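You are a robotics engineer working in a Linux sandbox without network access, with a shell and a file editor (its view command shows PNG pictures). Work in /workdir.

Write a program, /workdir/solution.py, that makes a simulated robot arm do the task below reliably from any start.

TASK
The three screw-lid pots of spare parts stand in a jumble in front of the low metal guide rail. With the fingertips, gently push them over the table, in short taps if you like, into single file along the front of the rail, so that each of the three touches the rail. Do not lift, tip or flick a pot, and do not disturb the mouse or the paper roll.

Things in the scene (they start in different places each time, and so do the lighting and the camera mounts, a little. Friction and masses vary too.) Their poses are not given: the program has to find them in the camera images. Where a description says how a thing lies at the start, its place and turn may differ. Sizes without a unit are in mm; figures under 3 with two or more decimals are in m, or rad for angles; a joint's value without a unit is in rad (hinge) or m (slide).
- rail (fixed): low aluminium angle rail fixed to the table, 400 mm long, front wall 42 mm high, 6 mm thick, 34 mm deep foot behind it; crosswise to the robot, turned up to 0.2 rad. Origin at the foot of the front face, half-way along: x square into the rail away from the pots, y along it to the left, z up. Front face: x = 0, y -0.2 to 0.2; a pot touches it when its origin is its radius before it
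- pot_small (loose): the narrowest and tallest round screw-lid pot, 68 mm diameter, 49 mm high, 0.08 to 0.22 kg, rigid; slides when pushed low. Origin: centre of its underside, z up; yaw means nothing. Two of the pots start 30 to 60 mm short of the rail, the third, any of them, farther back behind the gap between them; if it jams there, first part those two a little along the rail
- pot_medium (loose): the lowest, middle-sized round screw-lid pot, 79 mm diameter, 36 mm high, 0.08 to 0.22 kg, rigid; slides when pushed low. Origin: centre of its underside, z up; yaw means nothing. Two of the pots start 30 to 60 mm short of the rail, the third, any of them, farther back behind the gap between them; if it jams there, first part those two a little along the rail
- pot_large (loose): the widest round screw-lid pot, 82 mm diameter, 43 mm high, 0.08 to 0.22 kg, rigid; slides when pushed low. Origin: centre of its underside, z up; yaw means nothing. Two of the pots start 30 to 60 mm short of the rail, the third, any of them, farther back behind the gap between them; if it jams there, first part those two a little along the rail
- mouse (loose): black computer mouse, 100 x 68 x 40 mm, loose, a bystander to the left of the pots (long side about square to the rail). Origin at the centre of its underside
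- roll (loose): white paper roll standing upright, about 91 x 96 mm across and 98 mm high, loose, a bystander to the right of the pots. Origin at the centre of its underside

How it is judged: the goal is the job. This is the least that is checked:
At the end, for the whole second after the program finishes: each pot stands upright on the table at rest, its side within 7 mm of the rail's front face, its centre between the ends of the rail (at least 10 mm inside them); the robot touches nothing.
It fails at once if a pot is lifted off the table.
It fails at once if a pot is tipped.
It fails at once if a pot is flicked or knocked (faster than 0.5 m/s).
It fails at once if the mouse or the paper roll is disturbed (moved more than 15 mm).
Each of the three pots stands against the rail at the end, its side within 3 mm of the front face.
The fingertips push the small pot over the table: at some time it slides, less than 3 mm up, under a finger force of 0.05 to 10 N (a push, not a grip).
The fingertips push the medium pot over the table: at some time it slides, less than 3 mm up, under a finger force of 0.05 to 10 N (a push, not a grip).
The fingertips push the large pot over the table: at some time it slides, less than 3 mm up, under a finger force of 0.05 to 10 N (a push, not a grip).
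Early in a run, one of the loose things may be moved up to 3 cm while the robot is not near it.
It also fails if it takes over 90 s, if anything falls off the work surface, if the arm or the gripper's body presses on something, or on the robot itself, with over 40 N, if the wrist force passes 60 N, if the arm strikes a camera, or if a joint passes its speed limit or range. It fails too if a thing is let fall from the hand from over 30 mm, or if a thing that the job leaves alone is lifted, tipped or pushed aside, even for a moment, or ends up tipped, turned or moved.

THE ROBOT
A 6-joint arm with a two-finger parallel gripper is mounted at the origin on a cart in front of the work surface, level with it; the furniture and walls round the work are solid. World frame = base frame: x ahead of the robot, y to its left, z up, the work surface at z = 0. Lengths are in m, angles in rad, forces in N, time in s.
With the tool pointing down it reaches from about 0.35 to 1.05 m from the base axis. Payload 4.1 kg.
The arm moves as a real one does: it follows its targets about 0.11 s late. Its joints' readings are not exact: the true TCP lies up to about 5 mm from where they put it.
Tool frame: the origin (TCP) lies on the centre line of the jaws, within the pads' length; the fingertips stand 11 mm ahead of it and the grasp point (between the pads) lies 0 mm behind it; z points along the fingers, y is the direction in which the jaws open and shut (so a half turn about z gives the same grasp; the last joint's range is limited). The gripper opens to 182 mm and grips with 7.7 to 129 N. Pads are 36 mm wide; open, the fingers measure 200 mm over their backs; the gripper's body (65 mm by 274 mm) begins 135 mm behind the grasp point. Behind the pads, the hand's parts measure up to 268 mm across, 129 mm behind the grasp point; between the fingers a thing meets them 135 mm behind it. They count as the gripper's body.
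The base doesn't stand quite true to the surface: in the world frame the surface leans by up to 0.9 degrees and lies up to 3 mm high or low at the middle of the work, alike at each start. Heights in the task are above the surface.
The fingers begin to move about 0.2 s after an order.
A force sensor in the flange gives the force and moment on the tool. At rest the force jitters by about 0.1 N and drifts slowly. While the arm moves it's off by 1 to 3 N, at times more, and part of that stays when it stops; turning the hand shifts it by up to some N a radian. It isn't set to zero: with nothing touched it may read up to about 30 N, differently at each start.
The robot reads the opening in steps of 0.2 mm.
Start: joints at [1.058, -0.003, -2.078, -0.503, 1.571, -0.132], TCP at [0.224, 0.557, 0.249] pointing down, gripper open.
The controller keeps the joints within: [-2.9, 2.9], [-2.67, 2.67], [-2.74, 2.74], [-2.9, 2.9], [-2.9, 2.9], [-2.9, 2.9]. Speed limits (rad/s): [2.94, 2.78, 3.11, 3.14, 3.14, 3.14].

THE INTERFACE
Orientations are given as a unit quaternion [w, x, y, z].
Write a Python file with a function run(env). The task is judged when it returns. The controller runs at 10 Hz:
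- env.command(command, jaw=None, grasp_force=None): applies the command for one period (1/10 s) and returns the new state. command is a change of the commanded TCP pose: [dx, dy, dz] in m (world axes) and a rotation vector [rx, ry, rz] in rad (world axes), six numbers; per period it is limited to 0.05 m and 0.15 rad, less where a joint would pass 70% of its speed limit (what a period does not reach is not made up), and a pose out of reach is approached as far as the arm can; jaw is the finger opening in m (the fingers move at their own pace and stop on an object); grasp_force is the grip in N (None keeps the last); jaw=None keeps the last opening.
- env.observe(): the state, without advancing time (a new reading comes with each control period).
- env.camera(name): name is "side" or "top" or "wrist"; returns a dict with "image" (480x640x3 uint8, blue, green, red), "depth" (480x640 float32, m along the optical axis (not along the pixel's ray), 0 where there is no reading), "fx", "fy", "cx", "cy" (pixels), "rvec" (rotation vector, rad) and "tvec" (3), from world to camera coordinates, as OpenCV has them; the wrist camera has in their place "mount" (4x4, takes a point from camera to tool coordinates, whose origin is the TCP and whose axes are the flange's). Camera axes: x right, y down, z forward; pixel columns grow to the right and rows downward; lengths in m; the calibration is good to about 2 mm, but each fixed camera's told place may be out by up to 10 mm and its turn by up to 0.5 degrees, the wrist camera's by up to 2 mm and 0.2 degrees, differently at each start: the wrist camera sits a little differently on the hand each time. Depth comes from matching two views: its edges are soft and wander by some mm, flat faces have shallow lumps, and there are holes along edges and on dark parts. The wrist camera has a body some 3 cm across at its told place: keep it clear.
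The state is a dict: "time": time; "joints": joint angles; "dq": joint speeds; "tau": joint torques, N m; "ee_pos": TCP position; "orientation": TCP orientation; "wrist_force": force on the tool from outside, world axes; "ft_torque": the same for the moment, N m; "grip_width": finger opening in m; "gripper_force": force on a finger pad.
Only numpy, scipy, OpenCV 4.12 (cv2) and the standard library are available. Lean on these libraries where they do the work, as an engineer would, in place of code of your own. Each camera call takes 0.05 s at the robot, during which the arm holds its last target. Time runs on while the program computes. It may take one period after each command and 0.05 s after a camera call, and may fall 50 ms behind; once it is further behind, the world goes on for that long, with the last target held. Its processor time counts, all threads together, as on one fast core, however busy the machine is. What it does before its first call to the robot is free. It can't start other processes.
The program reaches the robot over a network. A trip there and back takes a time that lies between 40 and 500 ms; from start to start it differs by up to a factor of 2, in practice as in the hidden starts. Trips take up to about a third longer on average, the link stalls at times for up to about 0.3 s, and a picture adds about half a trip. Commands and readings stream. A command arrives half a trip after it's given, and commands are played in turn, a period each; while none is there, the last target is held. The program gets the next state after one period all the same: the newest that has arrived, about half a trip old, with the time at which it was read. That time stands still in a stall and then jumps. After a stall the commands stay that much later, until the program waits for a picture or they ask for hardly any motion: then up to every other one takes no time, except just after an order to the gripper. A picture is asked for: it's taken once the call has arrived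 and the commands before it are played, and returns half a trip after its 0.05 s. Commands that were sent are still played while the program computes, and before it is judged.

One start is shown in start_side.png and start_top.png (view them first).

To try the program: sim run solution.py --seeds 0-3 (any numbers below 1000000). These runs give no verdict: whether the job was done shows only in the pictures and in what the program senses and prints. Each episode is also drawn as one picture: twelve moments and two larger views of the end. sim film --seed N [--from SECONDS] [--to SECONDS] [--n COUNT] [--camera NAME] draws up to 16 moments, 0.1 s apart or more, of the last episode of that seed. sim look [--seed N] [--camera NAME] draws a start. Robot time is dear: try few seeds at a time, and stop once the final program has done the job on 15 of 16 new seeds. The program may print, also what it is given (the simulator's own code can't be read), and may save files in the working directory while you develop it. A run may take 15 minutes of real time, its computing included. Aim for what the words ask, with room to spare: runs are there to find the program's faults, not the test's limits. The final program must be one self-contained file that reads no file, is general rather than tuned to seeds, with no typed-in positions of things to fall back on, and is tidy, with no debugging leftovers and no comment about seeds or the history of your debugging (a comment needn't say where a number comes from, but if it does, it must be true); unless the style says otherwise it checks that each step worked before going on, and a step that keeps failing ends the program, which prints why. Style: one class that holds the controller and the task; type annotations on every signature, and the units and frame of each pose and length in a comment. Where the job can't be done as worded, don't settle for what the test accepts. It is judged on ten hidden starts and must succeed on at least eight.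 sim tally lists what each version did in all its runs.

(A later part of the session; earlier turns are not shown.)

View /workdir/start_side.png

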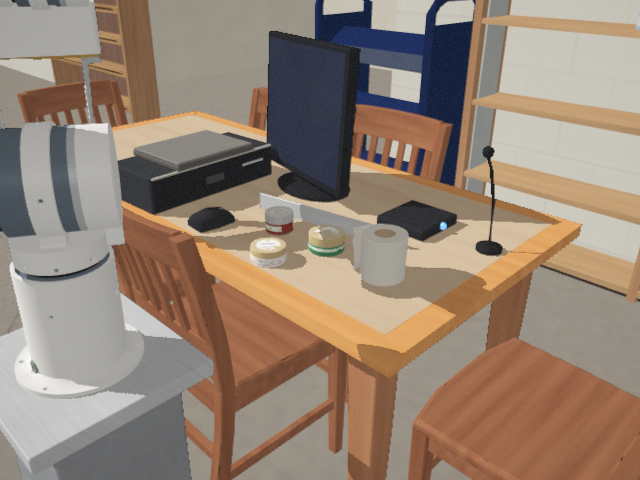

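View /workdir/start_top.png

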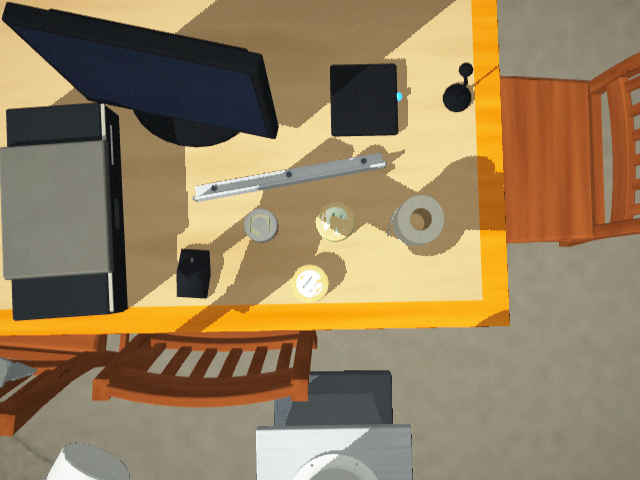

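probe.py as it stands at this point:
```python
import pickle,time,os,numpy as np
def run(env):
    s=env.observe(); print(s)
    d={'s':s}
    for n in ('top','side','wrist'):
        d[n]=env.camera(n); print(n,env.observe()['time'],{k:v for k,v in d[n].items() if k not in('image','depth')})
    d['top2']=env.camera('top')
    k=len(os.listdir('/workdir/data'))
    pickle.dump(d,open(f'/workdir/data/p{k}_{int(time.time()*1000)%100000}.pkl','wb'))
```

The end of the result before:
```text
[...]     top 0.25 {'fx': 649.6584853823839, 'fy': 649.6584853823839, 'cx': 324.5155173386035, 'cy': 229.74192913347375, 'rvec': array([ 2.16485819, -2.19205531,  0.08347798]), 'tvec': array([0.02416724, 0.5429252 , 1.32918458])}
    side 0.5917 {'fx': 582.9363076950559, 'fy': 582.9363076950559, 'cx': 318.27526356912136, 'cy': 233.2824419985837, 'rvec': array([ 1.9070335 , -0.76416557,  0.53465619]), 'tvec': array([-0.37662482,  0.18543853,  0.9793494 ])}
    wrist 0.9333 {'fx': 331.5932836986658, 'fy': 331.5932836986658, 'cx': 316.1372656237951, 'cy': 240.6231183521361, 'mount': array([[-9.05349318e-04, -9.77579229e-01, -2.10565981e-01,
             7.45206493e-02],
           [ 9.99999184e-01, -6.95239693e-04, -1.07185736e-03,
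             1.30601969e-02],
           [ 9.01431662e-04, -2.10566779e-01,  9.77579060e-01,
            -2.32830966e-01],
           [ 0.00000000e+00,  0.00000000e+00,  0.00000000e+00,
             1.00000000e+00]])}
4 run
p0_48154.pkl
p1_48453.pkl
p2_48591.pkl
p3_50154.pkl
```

```bash
cd /workdir; cat > viz.py <<'E'
import pickle,glob,cv2,numpy as np
def cloud(c,T=None):
    d=c['depth'];v,u=np.mgrid[:480,:640]
    P=np.stack([(u-c['cx'])/c['fx']*d,(v-c['cy'])/c['fy']*d,d],-1)
    if T is None:
        R=cv2.Rodrigues(c['rvec'])[0]; return (P-c['tvec'])@R
    return P@T[:3,:3].T+T[:3,3]
def col(z,lo,hi,valid):
    o=cv2.applyColorMap(np.clip((z-lo)/(hi-lo)*255,0,255).astype(np.uint8),cv2.COLORMAP_TURBO);o[~valid]=0;return o
if __name__=='__main__':
    rows=[]
    for f in sorted(glob.glob('data/p*.pkl'))[:2]:
        d=pickle.load(open(f,'rb'));c=d['top'];W=cloud(c);ok=c['depth']>0
        R=cv2.Rodrigues(c['rvec'])[0];print(-R.T@c['tvec'], -cv2.Rodrigues(d['side']['rvec'])[0].T@d['side']['tvec'])
        a=col(W[...,2],-.02,.07,ok)[100:340,160:520]
        rows.append(np.hstack([cv2.resize(x,None,fx=2.6,fy=2.6,interpolation=cv2.INTER_NEAREST) for x in (a,c['image'][100:340,160:520])]))
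    cv2.imwrite('m.png',np.vstack(rows))
    # height map
    H=np.full((280,320),-1.)
    for n in('top','side'):
        W=cloud(d[n])[d[n]['depth']>0]
        i=((1.3-W[:,0])/.005).astype(int);j=((.9-W[:,1])/.005).astype(int);m=(i>=0)&(i<280)&(j>=0)&(j<320)
        np.maximum.at(H,(i[m],j[m]),W[m,2])
    o=cv2.resize(col(H,-.05,.45,H>-1),None,fx=4,fy=4,interpolation=cv2.INTER_NEAREST)
    for x in np.arange(0,1.3,.1): r=int((1.3-x)*800);cv2.line(o,(0,r),(1280,r),(200,200,200));cv2.putText(o,f'{x:.1f}',(0,r),0,.5,(255,255,255))
    for y in np.arange(-.6,.9,.1): r=int((.9-y)*800);cv2.line(o,(r,0),(r,1120),(200,200,200));cv2.putText(o,f'{y:.1f}',(r,15),0,.5,(255,255,255))
    cv2.imwrite('h.png',o)
E
python3 viz.py
```

View /workdir/m.png

View /workdir/h.png

```text
[0.4303581  0.02256724 1.34116014] [-0.30240206 -0.81628509  0.60790155]
[0.43458249 0.01286981 1.36859633] [-0.32048566 -0.81952327  0.60085731]
```

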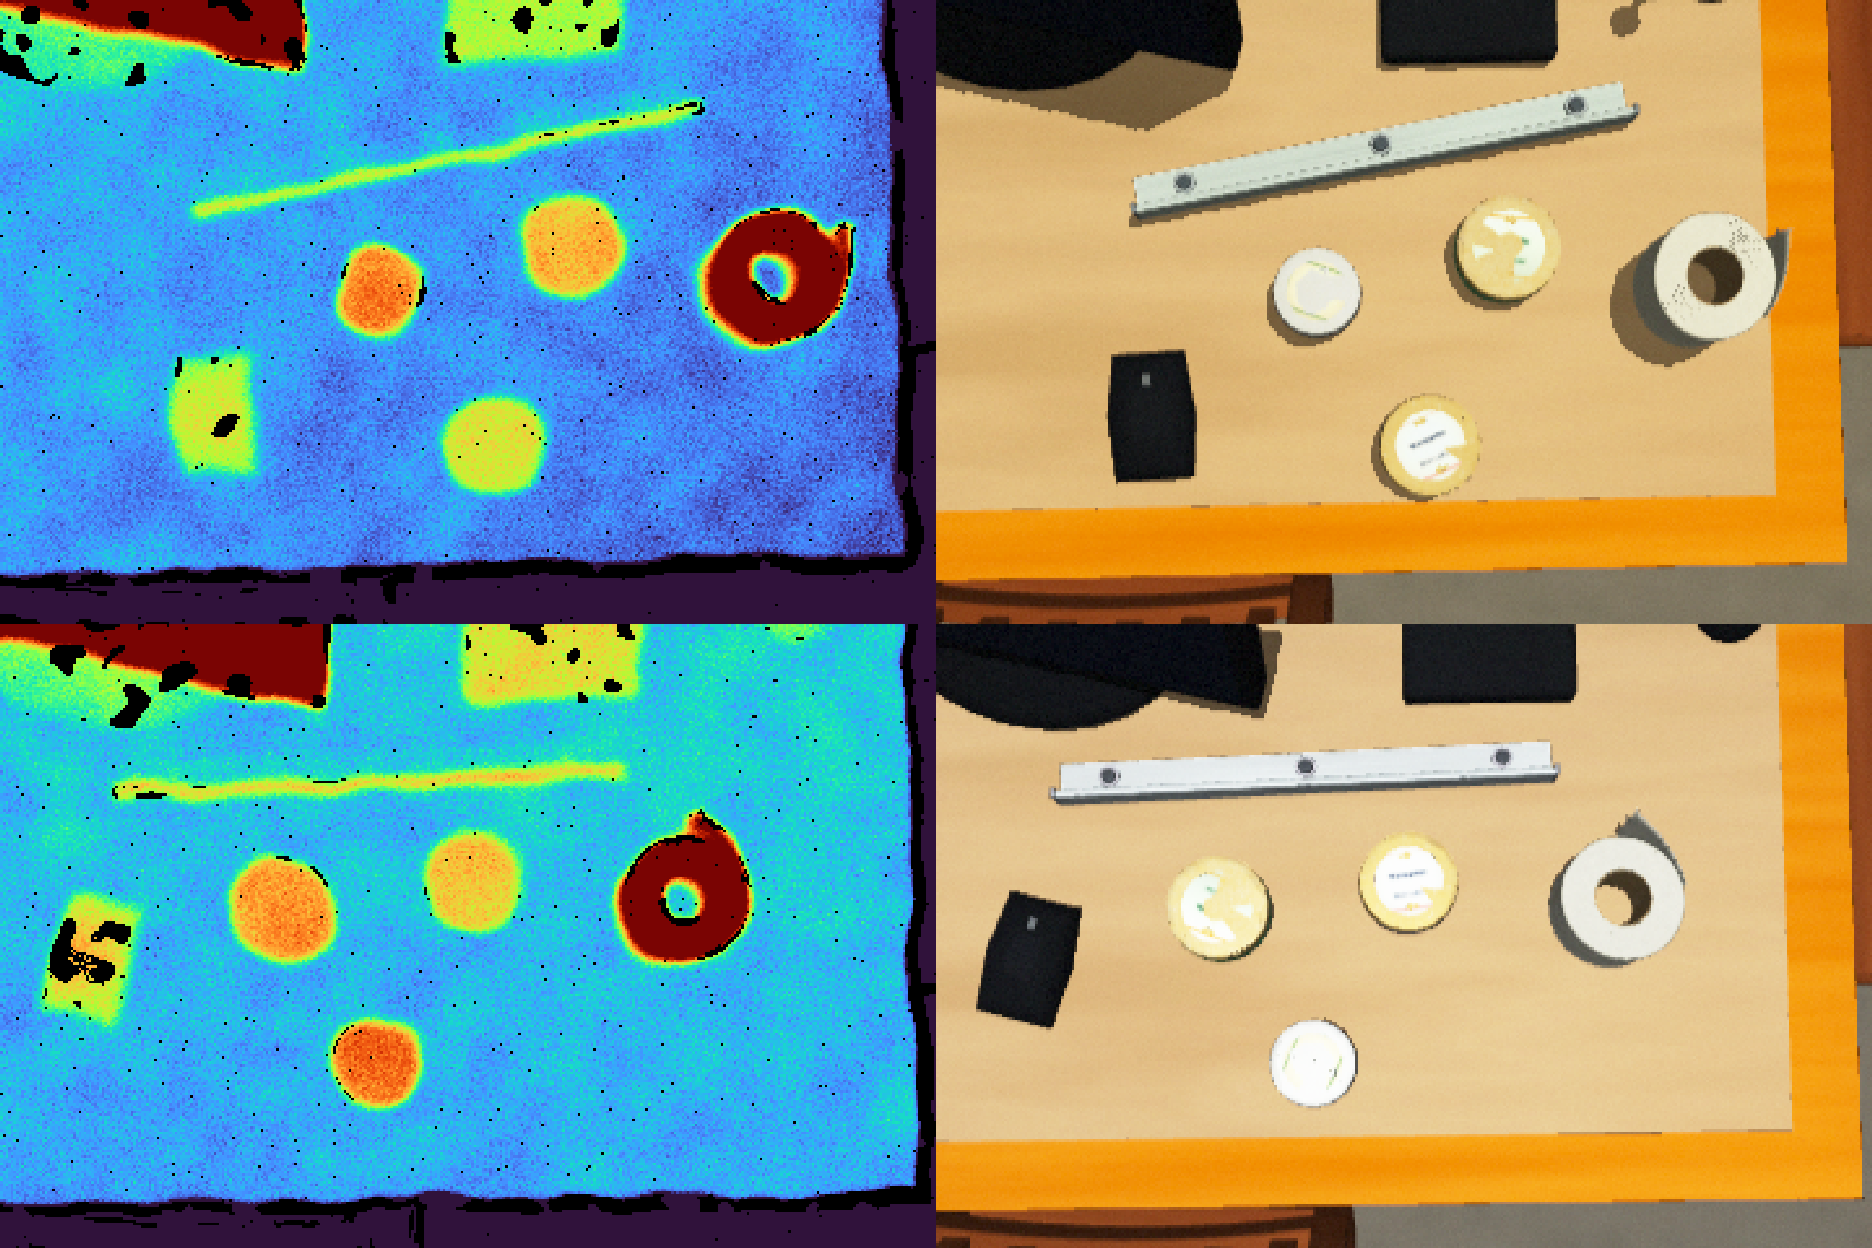

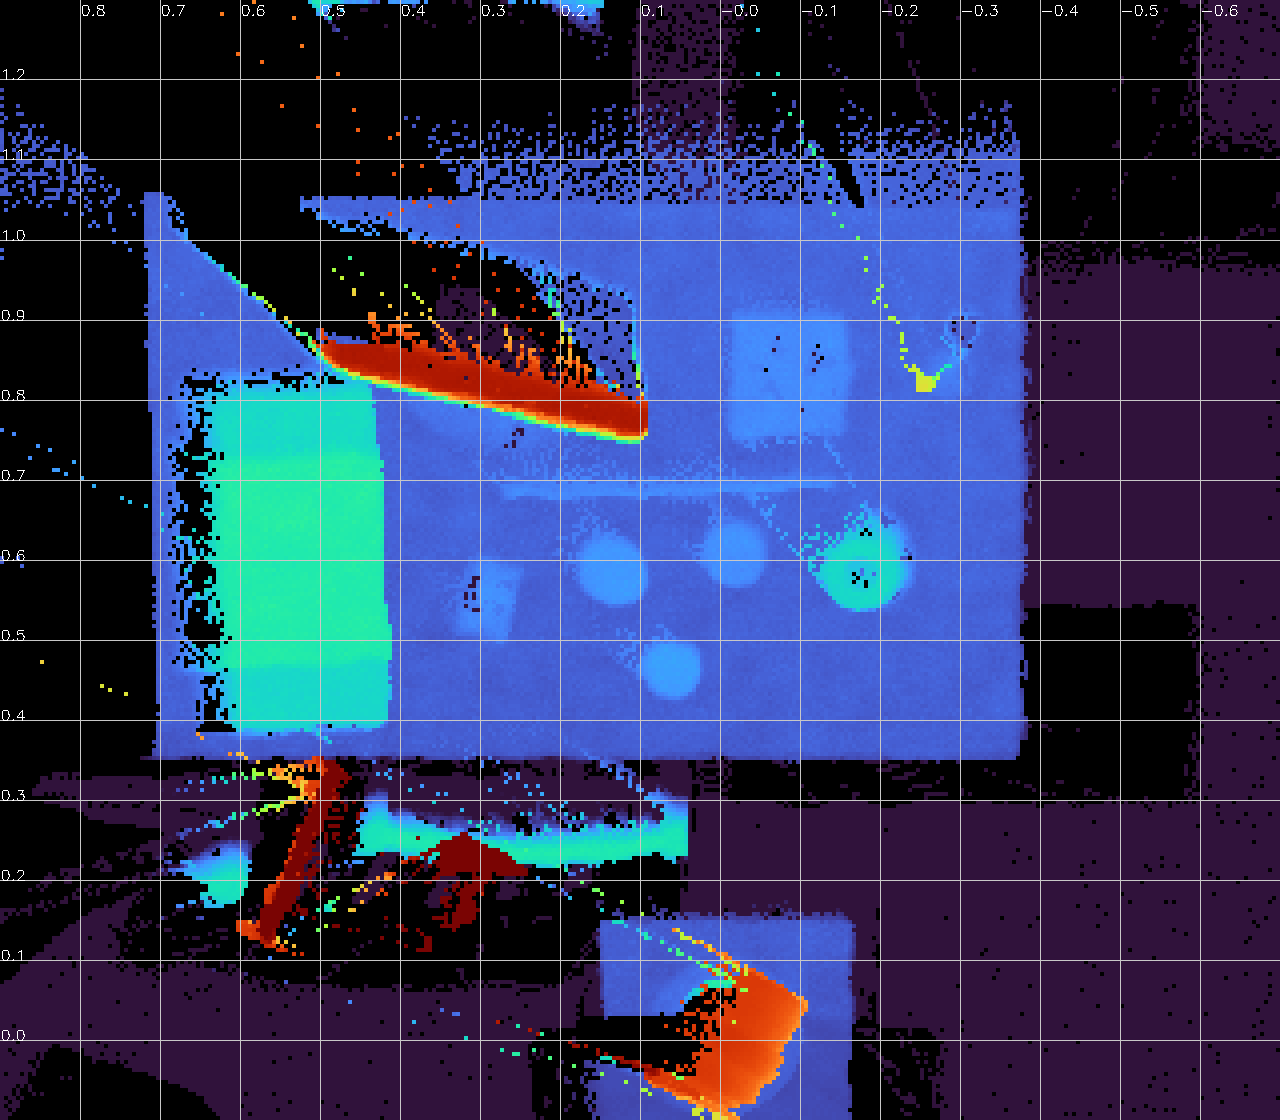

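```bash
cd /workdir; python3 -c "
from viz import *
for f in sorted(glob.glob('data/p*.pkl')):
    d=pickle.load(open(f,'rb'));c=d['top'];W=cloud(c)[c['depth']>0]
    m=(W[:,0]>.2)&(W[:,0]<.34)&(W[:,1]>0.0)&(W[:,1]<.25)&(W[:,2]>.08);print('chair',np.percentile(W[m],[1,50,99],axis=0).round(3).tolist())
    m=(W[:,0]>.4)&(W[:,0]<.7)&(W[:,1]>0.3)&(W[:,1]<.6)&(W[:,2]>.08);print('printer',np.percentile(W[m],[.5,50,99],axis=0).round(3).tolist())
    m=(W[:,0]>.6)&(W[:,1]>0.0)&(W[:,1]<.2)&(W[:,2]>.12);print('mon',np.percentile(W[m],[.5,50,99],axis=0).round(3).tolist())
"
cat > probe.py <<'E'
import pickle,time,os,numpy as np
from scipy.spatial.transform import Rotation as Ro
def run(env):
    def rot(s): return Ro.from_quat(np.roll(s['orientation'],-1))
    log=[]
    def go(p,yaw,tilt,jaw,v=.25):
        s=env.observe();R=Ro.from_euler('z',yaw)*Ro.from_euler('y',-tilt)*Ro.from_euler('x',np.pi)
        d=np.r_[np.array(p)-s['ee_pos'],(R*rot(s).inv()).as_rotvec()]
        n=int(max(np.linalg.norm(d[:3])/v,np.linalg.norm(d[3:])/.8)*15)+3
        u=np.diff((1-np.cos(np.linspace(0,np.pi,n+1)))/2)
        for k in u: log.append(env.command(d*k,jaw=jaw))
        for k in range(6): s=env.command(np.zeros(6));log.append(s)
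        print(p,s['ee_pos']-p,(R*rot(s).inv()).as_rotvec(),s['time'],s['joints'].round(2),s['wrist_force'].round(2),s['grip_width'])
    D=[]
    def snap(*names):
        d={n:env.camera(n) for n in names};d['s']=env.observe();D.append(d)
    snap('top')
    go([.43,.02,.22],0,.15,.045);snap('wrist','side','top')
    go([.43,.02,.13],0,.15,.045);snap('wrist','side')
    go([.54,.02,.08],0,.15,.045);snap('wrist','side')
    go([.54,.02,.08],0,0,.0);snap('wrist','side')
    pickle.dump((D,log),open(f'/workdir/data/w{int(time.time()*1000)%100000}.pkl','wb'))
E
sim run probe.py --seeds 3; ls data pics
```

```text
chair [[0.216, 0.064, 0.081], [0.236, 0.147, 0.109], [0.263, 0.248, 0.12]]
printer [[0.402, 0.434, 0.084], [0.55, 0.514, 0.123], [0.697, 0.598, 0.13]]
mon [[0.742, 0.108, 0.124], [0.76, 0.153, 0.342], [0.802, 0.199, 0.413]]
chair [[0.21, 0.045, 0.081], [0.243, 0.144, 0.113], [0.271, 0.249, 0.591]]
printer [[0.401, 0.414, 0.084], [0.547, 0.506, 0.122], [0.697, 0.598, 0.13]]
mon [[0.75, 0.093, 0.122], [0.771, 0.146, 0.334], [0.825, 0.199, 0.419]]
chair [[0.229, 0.058, 0.081], [0.252, 0.145, 0.115], [0.281, 0.248, 0.13]]
printer [[0.403, 0.426, 0.085], [0.548, 0.51, 0.131], [0.697, 0.598, 0.139]]
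mon [[0.754, 0.099, 0.123], [0.773, 0.147, 0.332], [0.818, 0.199, 0.425]]
chair [[0.228, 0.053, 0.081], [0.25, 0.142, 0.113], [0.281, 0.248, 0.128]]
printer [[0.403, 0.424, 0.084], [0.548, 0.509, 0.127], [0.697, 0.598, 0.135]]
mon [[0.756, 0.096, 0.124], [0.774, 0.142, 0.343], [0.826, 0.199, 0.421]]
seed 3: ran (13.2 s)
  peaks (forces smoothed over 0.04 s; joint_speed as a share of its limit): {'wrist_N': 1.94, 'joint_speed': 0.29}
  printed:
    [0.43, 0.02, 0.22] [5.49503474e-06 3.28131051e-04 4.93579040e-04] [0.00025028 0.001134   0.00032145] 4.55 [-0.15 -0.49 -2.6  -0.69  1.59 -0.15] [ 2.54 -2.49  0.55] 0.044936000000000004
    [0.43, 0.02, 0.13] [ 0.00069096  0.00026103 -0.00028504] [-3.06237012e-05 -1.11315399e-03 -9.50711155e-04] 6.9917 [-0.15 -0.18 -2.73 -1.13  1.59 -0.15] [ 3.43 -2.81  0.26] 0.044936000000000004
    [0.54, 0.02, 0.08] [-0.00059689  0.00092354  0.00013046] [-0.00250737  0.00029295 -0.00138894] 9.3 [-0.12  0.25 -2.52 -1.35  1.59 -0.12] [ 2.46 -2.6   0.81] 0.044936000000000004
    [0.54, 0.02, 0.08] [ 6.42550537e-04 -5.93279090e-05 -2.10749265e-04] [ 1.78764535e-04  6.63392273e-04 -3.99615496e-05] 11.1 [-0.11  0.21 -2.39 -1.03  1.57 -0.11] [ 3.33 -2.52  0.14] 0.000492
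seed 3 drawn, picture: /workdir/pics/film_5_3.png
1 run
data:
p0_48154.pkl
p1_48453.pkl
p2_48591.pkl
p3_50154.pkl
w13091.pkl

pics:
film_5_3.png
look_1.png
look_2.png
look_3.png
look_4.png
look_5.png
look_6.png
look_7.png
```

```bash
cd /workdir; cat > v2.py <<'E'
from viz import *
from scipy.spatial.transform import Rotation as Ro
D,log=pickle.load(open(glob.glob('data/w*.pkl')[0],'rb'))
def T(d):
    s=d['s'];M=np.eye(4);M[:3,:3]=Ro.from_quat(np.roll(s['orientation'],-1)).as_matrix();M[:3,3]=s['ee_pos'];return M@d['wrist']['mount']
if __name__=='__main__':
    rows=[]
    for d in D[1:]:
        c=d['wrist'];W=cloud(c,T(d))
        rows.append(np.hstack([c['image'],col(W[...,2],-.015,.07,c['depth']>0),d['side']['image']]))
    cv2.imwrite('m.png',np.vstack(rows))
E
python3 v2.py
```

View /workdir/m.png

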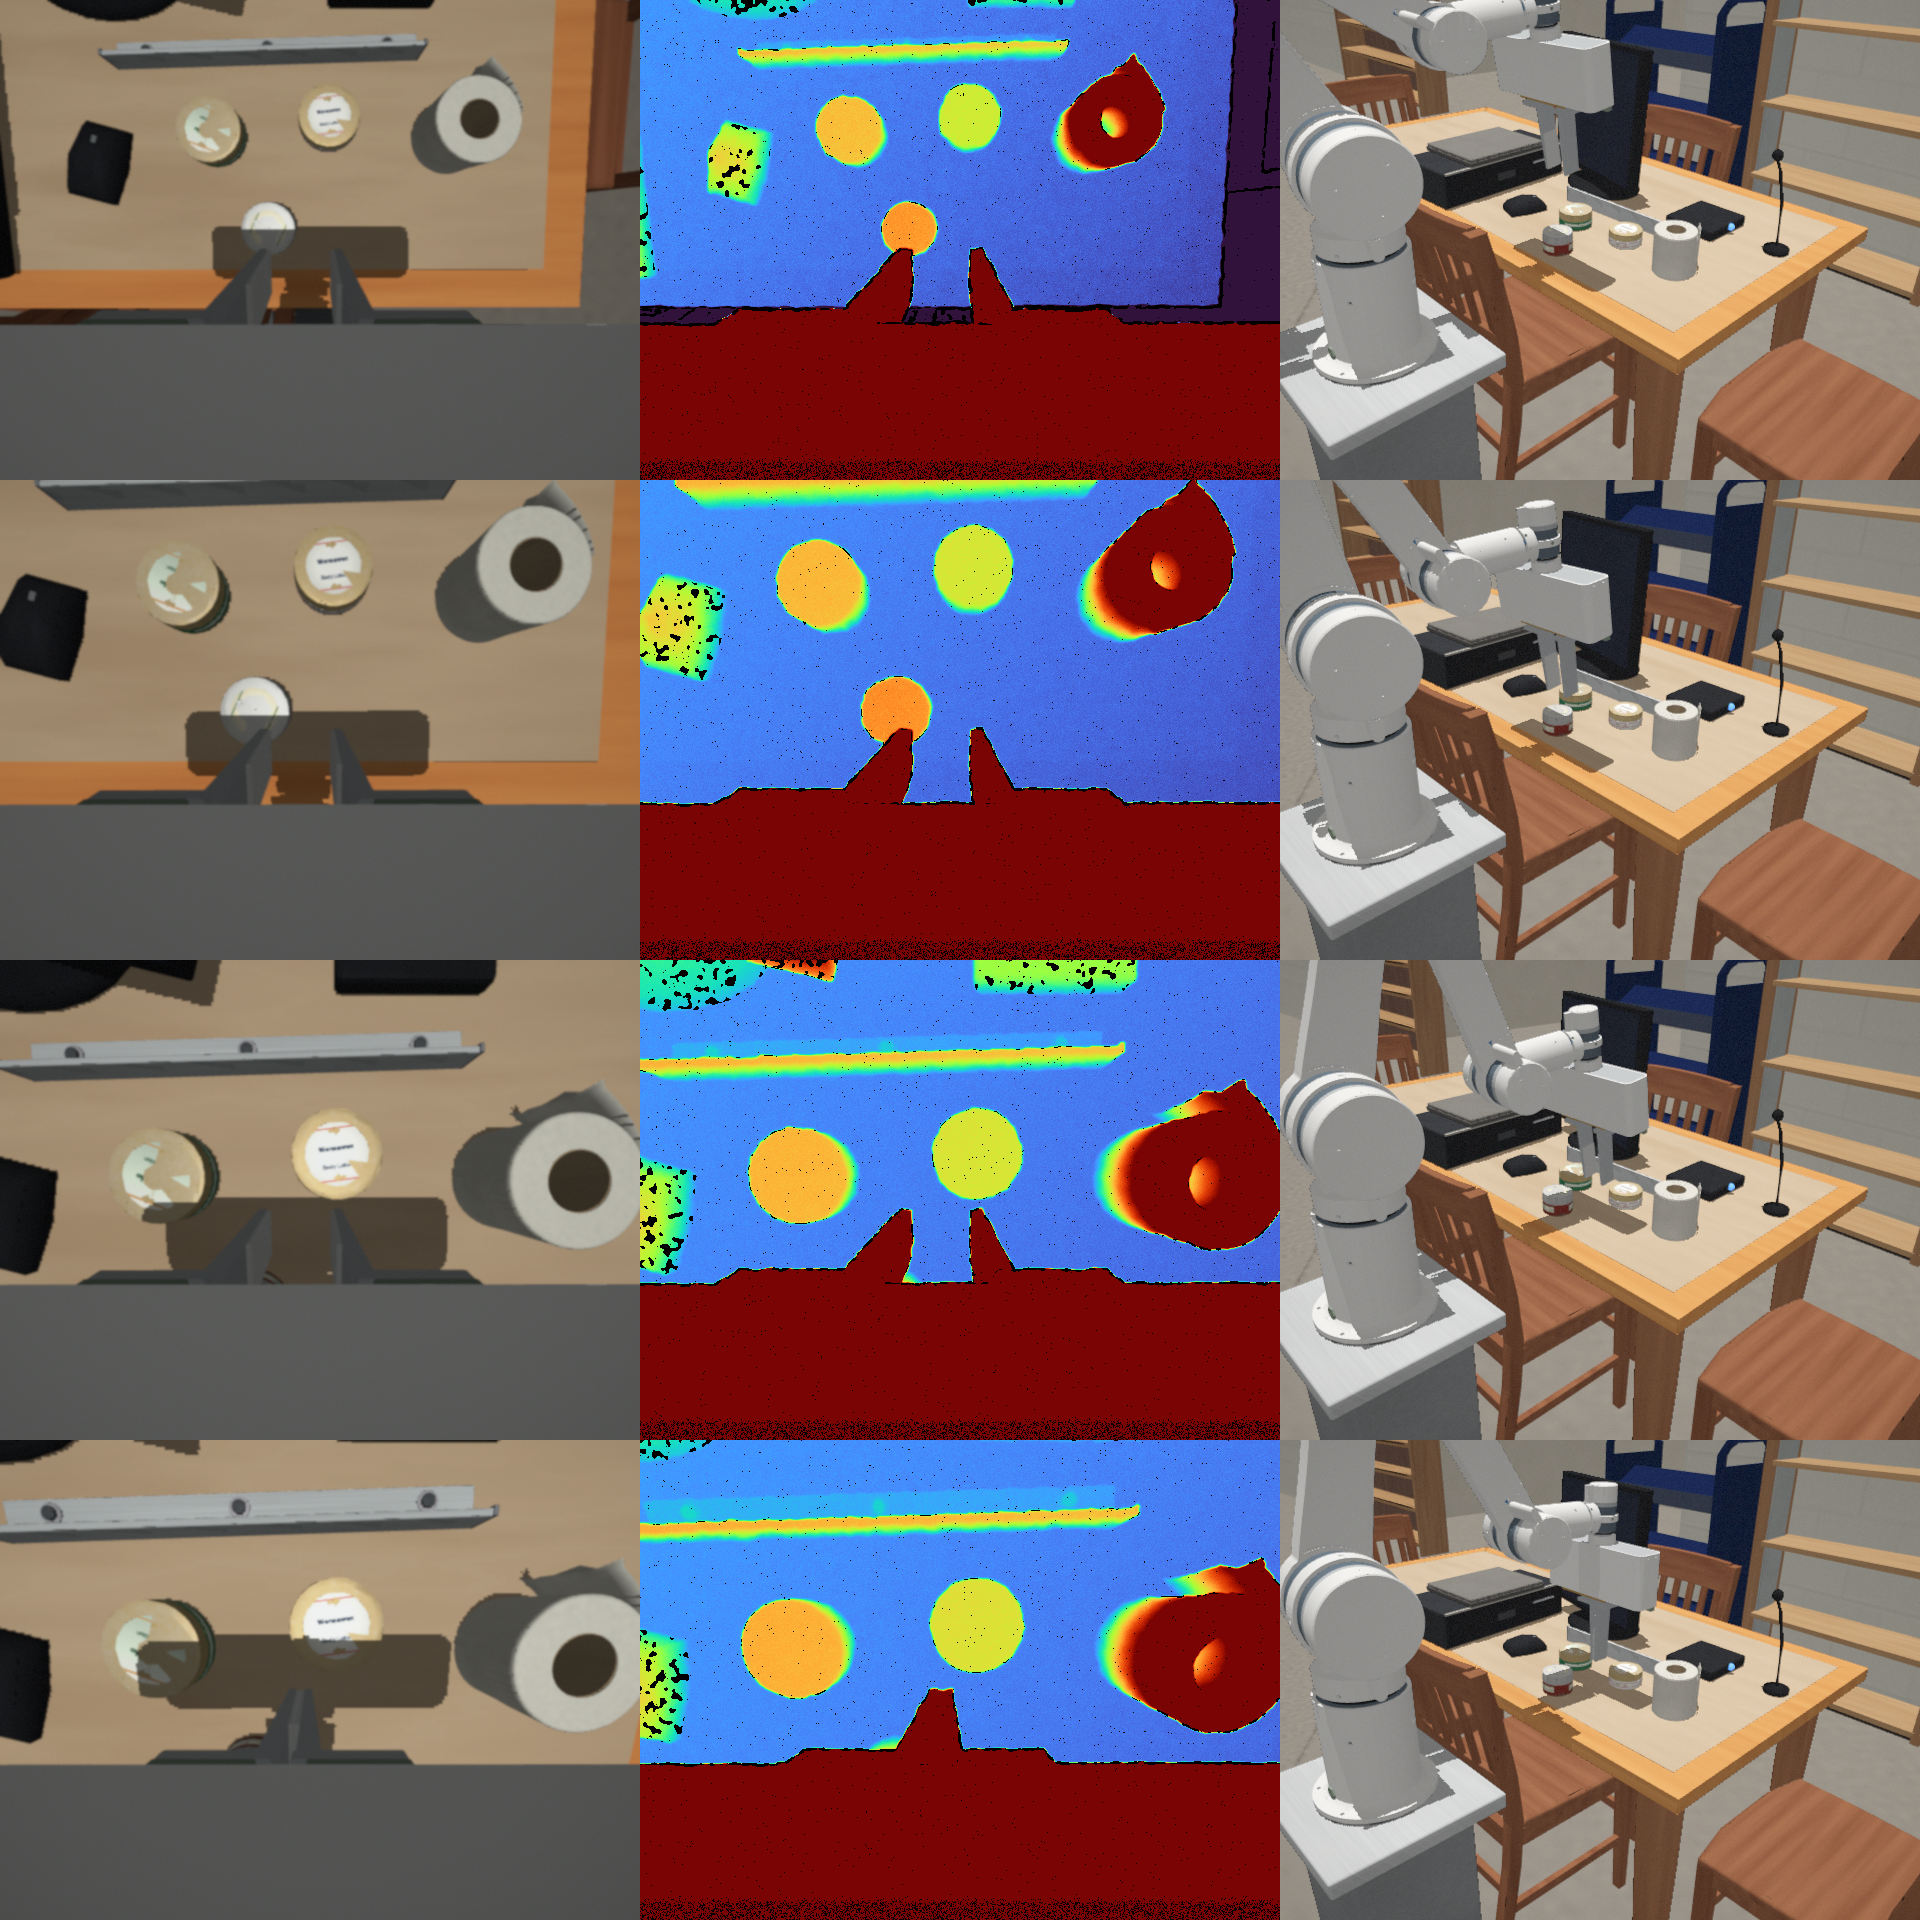

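```bash
cd /workdir; cat > kin.py <<'E'
from v2 import *
from scipy.optimize import least_squares
Q=np.array([s['joints'] for s in log]);P=np.array([s['ee_pos'] for s in log]);Rm=Ro.from_quat([np.roll(s['orientation'],-1) for s in log]).as_matrix()
# planar model
def fk(p,q,Rz):
    d1,a2,a3,d4,d5,L=p
    t2=q[:,1];t3=q[:,1]-q[:,2];t4=t3+q[:,3]
    r=a2*np.sin(t2)+a3*np.sin(t3)+d5*np.sin(t4);z=d1+a2*np.cos(t2)+a3*np.cos(t3)+d5*np.cos(t4)
    return np.c_[r*np.cos(q[:,0])-d4*np.sin(q[:,0]),r*np.sin(q[:,0])+d4*np.cos(q[:,0]),z]+L*Rz
r=least_squares(lambda p:(fk(p,Q,Rm[:,:,2])-P).ravel(),[.2,.5,.4,.08,.1,.3]);print(r.x,np.abs(r.fun).max())
d1,a2,a3,d4,d5,L=r.x
def q3(rad,z,tilt):
    rr=np.sqrt(rad**2-d4**2)-L*np.sin(tilt)-d5*np.cos(tilt);zz=z+L*np.cos(tilt)-d5*np.sin(tilt)-d1
    return -np.arccos((rr**2+zz**2-a2**2-a3**2)/2/a2/a3)
print(q3(.43,.13,.15))
for tilt in(-.15,-.08,0,.05,.1):
    print(tilt,[[round(q3(x,z,tilt),2) for x in(.32,.34,.36,.38,.40)] for z in(.02,.09,.22)])
for d in D[3:]:
    c=d['wrist'];W=cloud(c,c['mount'])[c['depth']>0]
    for z in np.arange(.015,-.13,-.01):
        m=(abs(W[:,2]-z+.005)<.005)&(abs(W[:,1])<.06)&(abs(W[:,0])<.04)
        for sg in(1,-1):
            k=m&(W[:,1]*sg>0)
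            if k.sum()>5: print(round(z-.005,3),sg,k.sum(),np.percentile(W[k,:2]*1e3,[3,50,97],axis=0).T.round(1).tolist(),end=' | ')
        print()
cv2.imwrite('m.png',np.hstack([cv2.resize(D[1]['side']['image'][70:290,200:420],None,fx=4,fy=4,interpolation=cv2.INTER_CUBIC),cv2.resize(D[3]['wrist']['image'][130:350,200:420],None,fx=4,fy=4,interpolation=cv2.INTER_CUBIC)]))
F=np.array([s['wrist_force'] for s in log]);np.set_printoptions(precision=3,suppress=True,linewidth=150)
print(np.c_[[s['time'] for s in log],P,F][::2])
E
python3 kin.py
```

View /workdir/m.png

```text
[0.31158 0.44826 0.42654 0.0787  0.22274 0.30454] 5.42343947529389e-11
-2.732116774866107
-0.15 [[np.float64(-2.82), np.float64(-2.77), np.float64(-2.73), np.float64(-2.68), np.float64(-2.63)], [np.float64(-2.74), np.float64(-2.7), np.float64(-2.66), np.float64(-2.62), np.float64(-2.58)], [np.float64(-2.5), np.float64(-2.47), np.float64(-2.44), np.float64(-2.41), np.float64(-2.38)]]
-0.08 [[np.float64(-2.88), np.float64(-2.83), np.float64(-2.79), np.float64(-2.74), np.float64(-2.69)], [np.float64(-2.8), np.float64(-2.76), np.float64(-2.72), np.float64(-2.68), np.float64(-2.64)], [np.float64(-2.55), np.float64(-2.53), np.float64(-2.5), np.float64(-2.47), np.float64(-2.44)]]
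0 [[np.float64(-2.95), np.float64(-2.9), np.float64(-2.85), np.float64(-2.8), np.float64(-2.75)], [np.float64(-2.87), np.float64(-2.83), np.float64(-2.79), np.float64(-2.75), np.float64(-2.71)], [np.float64(-2.61), np.float64(-2.59), np.float64(-2.57), np.float64(-2.54), np.float64(-2.51)]]
0.05 [[np.float64(-2.98), np.float64(-2.93), np.float64(-2.89), np.float64(-2.84), np.float64(-2.79)], [np.float64(-2.91), np.float64(-2.88), np.float64(-2.84), np.float64(-2.8), np.float64(-2.75)], [np.float64(-2.65), np.float64(-2.63), np.float64(-2.61), np.float64(-2.58), np.float64(-2.55)]]
0.1 [[np.float64(-3.02), np.float64(-2.97), np.float64(-2.92), np.float64(-2.87), np.float64(-2.82)], [np.float64(-2.96), np.float64(-2.92), np.float64(-2.88), np.float64(-2.84), np.float64(-2.8)], [np.float64(-2.69), np.float64(-2.67), np.float64(-2.65), np.float64(-2.63), np.float64(-2.6)]]
0.01 1 30 [[-30.4, 7.7, 15.8], [24.0, 25.4, 43.8]] | 0.01 -1 44 [[-26.5, 3.7, 14.8], [-34.3, -22.7, -21.7]] | 
-0.0 1 60 [[-35.6, 14.4, 16.5], [23.5, 25.7, 31.7]] | -0.0 -1 107 [[-28.3, 6.7, 16.1], [-30.7, -21.8, -20.9]] | 
-0.01 1 77 [[-24.4, 14.0, 16.1], [23.2, 25.2, 39.1]] | -0.01 -1 160 [[-21.1, 5.9, 15.8], [-30.9, -21.7, -21.0]] | 
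-0.02 1 103 [[-22.6, 14.4, 16.2], [23.2, 25.9, 35.0]] | -0.02 -1 172 [[-18.8, 7.8, 16.0], [-33.5, -21.8, -20.9]] | 
-0.03 1 111 [[-20.0, 14.4, 16.5], [23.3, 26.2, 40.6]] | -0.03 -1 222 [[-16.7, 9.4, 16.5], [-31.7, -22.0, -20.8]] | 
-0.04 1 130 [[-12.9, 14.8, 16.9], [23.3, 26.1, 34.4]] | -0.04 -1 231 [[-16.0, 8.2, 15.9], [-31.9, -22.0, -20.9]] | 
-0.05 1 155 [[-12.9, 15.1, 16.9], [18.2, 26.7, 37.2]] | -0.05 -1 244 [[-12.0, 7.3, 16.3], [-42.0, -21.7, -21.2]] | 
-0.06 1 193 [[-6.3, 15.0, 16.8], [23.5, 25.8, 35.3]] | -0.06 -1 263 [[-7.8, 12.0, 16.9], [-32.3, -21.7, -20.9]] | 
-0.07 1 342 [[-4.6, 10.2, 16.7], [24.0, 26.3, 34.7]] | -0.07 -1 471 [[-4.3, 8.1, 16.9], [-34.0, -23.8, -21.3]] | 
-0.08 1 199 [[0.7, 16.2, 16.7], [26.1, 29.1, 36.0]] | -0.08 -1 300 [[0.9, 14.7, 17.2], [-35.4, -24.7, -23.6]] | 
-0.09 1 210 [[5.9, 16.3, 16.9], [26.1, 29.9, 36.6]] | -0.09 -1 304 [[5.0, 16.0, 17.1], [-34.4, -25.0, -22.0]] | 
-0.1 1 182 [[9.4, 16.5, 17.4], [19.8, 29.5, 39.3]] | -0.1 -1 290 [[10.1, 16.4, 17.2], [-51.0, -26.5, -23.9]] | 
-0.11 1 97 [[13.1, 17.1, 21.7], [1.5, 27.4, 54.8]] | -0.11 -1 189 [[13.7, 16.6, 21.6], [-54.2, -26.2, -19.2]] | 
-0.12 1 152 [[18.5, 25.2, 26.1], [25.8, 37.5, 57.9]] | -0.12 -1 175 [[18.6, 25.0, 25.9], [-58.1, -35.5, -16.8]] | 
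-0.13 1 1125 [[24.6, 26.0, 26.6], [24.3, 41.8, 58.9]] | -0.13 -1 1265 [[24.8, 26.1, 26.7], [-59.0, -41.2, -24.0]] | 
0.01 1 17 [[-6.1, 14.1, 15.9], [0.9, 5.9, 12.7]] | 0.01 -1 12 [[-20.0, 14.7, 16.2], [-27.7, -4.3, -0.3]] | 
-0.0 1 43 [[-18.3, 15.3, 16.3], [0.4, 5.5, 37.5]] | -0.0 -1 32 [[12.9, 16.2, 16.8], [-8.4, -3.6, -0.3]] | 
-0.01 1 49 [[8.4, 15.4, 16.5], [0.2, 4.3, 10.7]] | -0.01 -1 40 [[-6.8, 16.1, 16.5], [-21.0, -3.5, -0.3]] | 
-0.02 1 58 [[2.5, 15.6, 16.9], [0.4, 5.1, 12.9]] | -0.02 -1 48 [[8.7, 16.3, 16.9], [-12.5, -4.1, -0.3]] | 
-0.03 1 84 [[8.7, 15.7, 16.7], [0.3, 5.9, 12.4]] | -0.03 -1 61 [[7.6, 16.4, 17.0], [-13.3, -4.1, -0.5]] | 
-0.04 1 93 [[3.5, 15.7, 16.3], [0.3, 6.1, 13.5]] | -0.04 -1 81 [[1.7, 16.5, 17.2], [-17.2, -4.4, -0.4]] | 
-0.05 1 100 [[14.8, 15.9, 16.7], [0.3, 5.6, 11.1]] | -0.05 -1 109 [[8.5, 16.2, 17.2], [-13.4, -5.1, -0.4]] | 
-0.06 1 143 [[12.6, 16.1, 16.8], [0.4, 5.8, 12.8]] | -0.06 -1 103 [[8.3, 16.0, 16.5], [-14.5, -4.7, -0.4]] | 
-0.07 1 266 [[2.5, 14.2, 16.6], [0.1, 3.3, 12.8]] | -0.07 -1 278 [[-1.0, 12.3, 16.9], [-12.3, -1.9, -0.1]] | 
-0.08 1 137 [[7.1, 16.3, 16.8], [2.7, 8.8, 13.7]] | -0.08 -1 215 [[0.2, 15.9, 16.7], [-13.1, -4.2, -1.5]] | 
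-0.09 1 190 [[9.0, 16.4, 17.1], [3.6, 9.1, 42.0]] | -0.09 -1 221 [[5.8, 16.3, 17.1], [-37.4, -5.3, -1.9]] | 
-0.1 1 140 [[13.1, 16.5, 17.6], [2.5, 9.4, 33.3]] | -0.1 -1 207 [[9.8, 16.5, 17.6], [-41.3, -5.3, -1.8]] | 
-0.11 1 61 [[14.2, 19.4, 21.8], [1.9, 12.8, 49.8]] | -0.11 -1 105 [[13.9, 17.0, 21.5], [-48.4, -3.2, -1.7]] | 
-0.12 1 193 [[20.5, 24.9, 26.0], [3.8, 22.9, 47.1]] | -0.12 -1 190 [[18.8, 24.7, 25.8], [-46.8, -18.2, -2.0]] | 
-0.13 1 1224 [[25.0, 26.1, 26.7], [5.8, 24.4, 42.7]] | -0.13 -1 1202 [[25.0, 26.1, 26.7], [-40.0, -22.1, -2.9]] | 
[[ 0.35   0.223  0.556  0.249  2.546  0.152  0.624]
 [ 0.542  0.223  0.556  0.249  2.538  0.097  0.423]
 [ 0.75   0.224  0.556  0.252  2.359  1.153  0.612]
 [ 0.942  0.228  0.544  0.25   2.152  0.164 -0.126]
 [ 1.142  0.236  0.524  0.248  2.751  0.532 -0.609]
 [ 1.342  0.246  0.498  0.247  3.    -0.038  1.574]
 [ 1.542  0.258  0.467  0.245  2.431 -2.161 -1.075]
 [ 1.742  0.272  0.43   0.243  4.279 -1.921  1.421]
 [ 1.942  0.288  0.39   0.241  4.222 -2.656  0.08 ]
 [ 2.142  0.304  0.347  0.238  1.871 -1.054  0.839]
 [ 2.342  0.322  0.302  0.237  3.734 -0.263 -0.356]
 [ 2.542  0.34   0.257  0.234  2.216 -1.792  1.155]
 [ 2.75   0.357  0.209  0.231  3.934 -1.626  0.445]
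 [ 2.95   0.374  0.165  0.229  2.476 -2.126 -0.501]
 [ 3.133  0.387  0.129  0.227  2.355 -1.648 -0.165]
 [ 3.35   0.402  0.092  0.228  2.96  -2.822 -0.135]
 [ 3.542  0.412  0.064  0.226  2.194 -0.982  0.454]
 [ 3.742  0.42   0.043  0.223  3.595 -2.031  1.701]
 [ 3.95   0.424  0.029  0.218  3.481 -2.224  0.538]
 [ 4.142  0.427  0.022  0.217  3.33  -2.769 -0.241]
 [ 4.342  0.43   0.02   0.22   2.586 -2.643  0.296]
 [ 4.55   0.43   0.02   0.22   2.54  -2.491  0.547]
 [ 5.8    0.43   0.02   0.221  2.661 -2.26   0.3  ]
 [ 5.983  0.434  0.02   0.222  2.717 -1.987  2.406]
 [ 6.192  0.437  0.019  0.202  3.335 -3.155  1.901]
 [ 6.4    0.436  0.019  0.164  3.872 -1.253 -1.062]
 [ 6.6    0.434  0.02   0.137  3.268 -2.353  0.773]
 [ 6.8    0.433  0.02   0.131  3.035 -2.75   0.795]
 [ 6.992  0.431  0.02   0.13   3.43  -2.814  0.262]
 [ 7.892  0.43   0.02   0.13   3.142 -2.296  0.331]
 [ 8.092  0.432  0.019  0.13   2.71  -2.355  2.257]
 [ 8.292  0.448  0.017  0.118  1.629 -1.88   1.975]
 [ 8.5    0.48   0.016  0.102  3.107 -2.765  0.825]
 [ 8.7    0.511  0.016  0.088  3.425 -2.225  0.289]
 [ 8.9    0.532  0.016  0.079  3.682 -3.294 -0.696]
 [ 9.1    0.539  0.02   0.079  3.506 -2.203  0.442]
 [ 9.3    0.539  0.021  0.08   2.464 -2.598  0.813]
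 [10.192  0.54   0.021  0.08   2.86  -2.365  0.49 ]
 [10.392  0.539  0.02   0.077  2.384 -1.484 -0.443]
 [10.6    0.54   0.02   0.077  3.178 -2.729  0.284]
 [10.792  0.543  0.02   0.08   3.375 -2.137  0.214]
 [10.992  0.541  0.02   0.079  3.222 -2.429 -0.035]]
```

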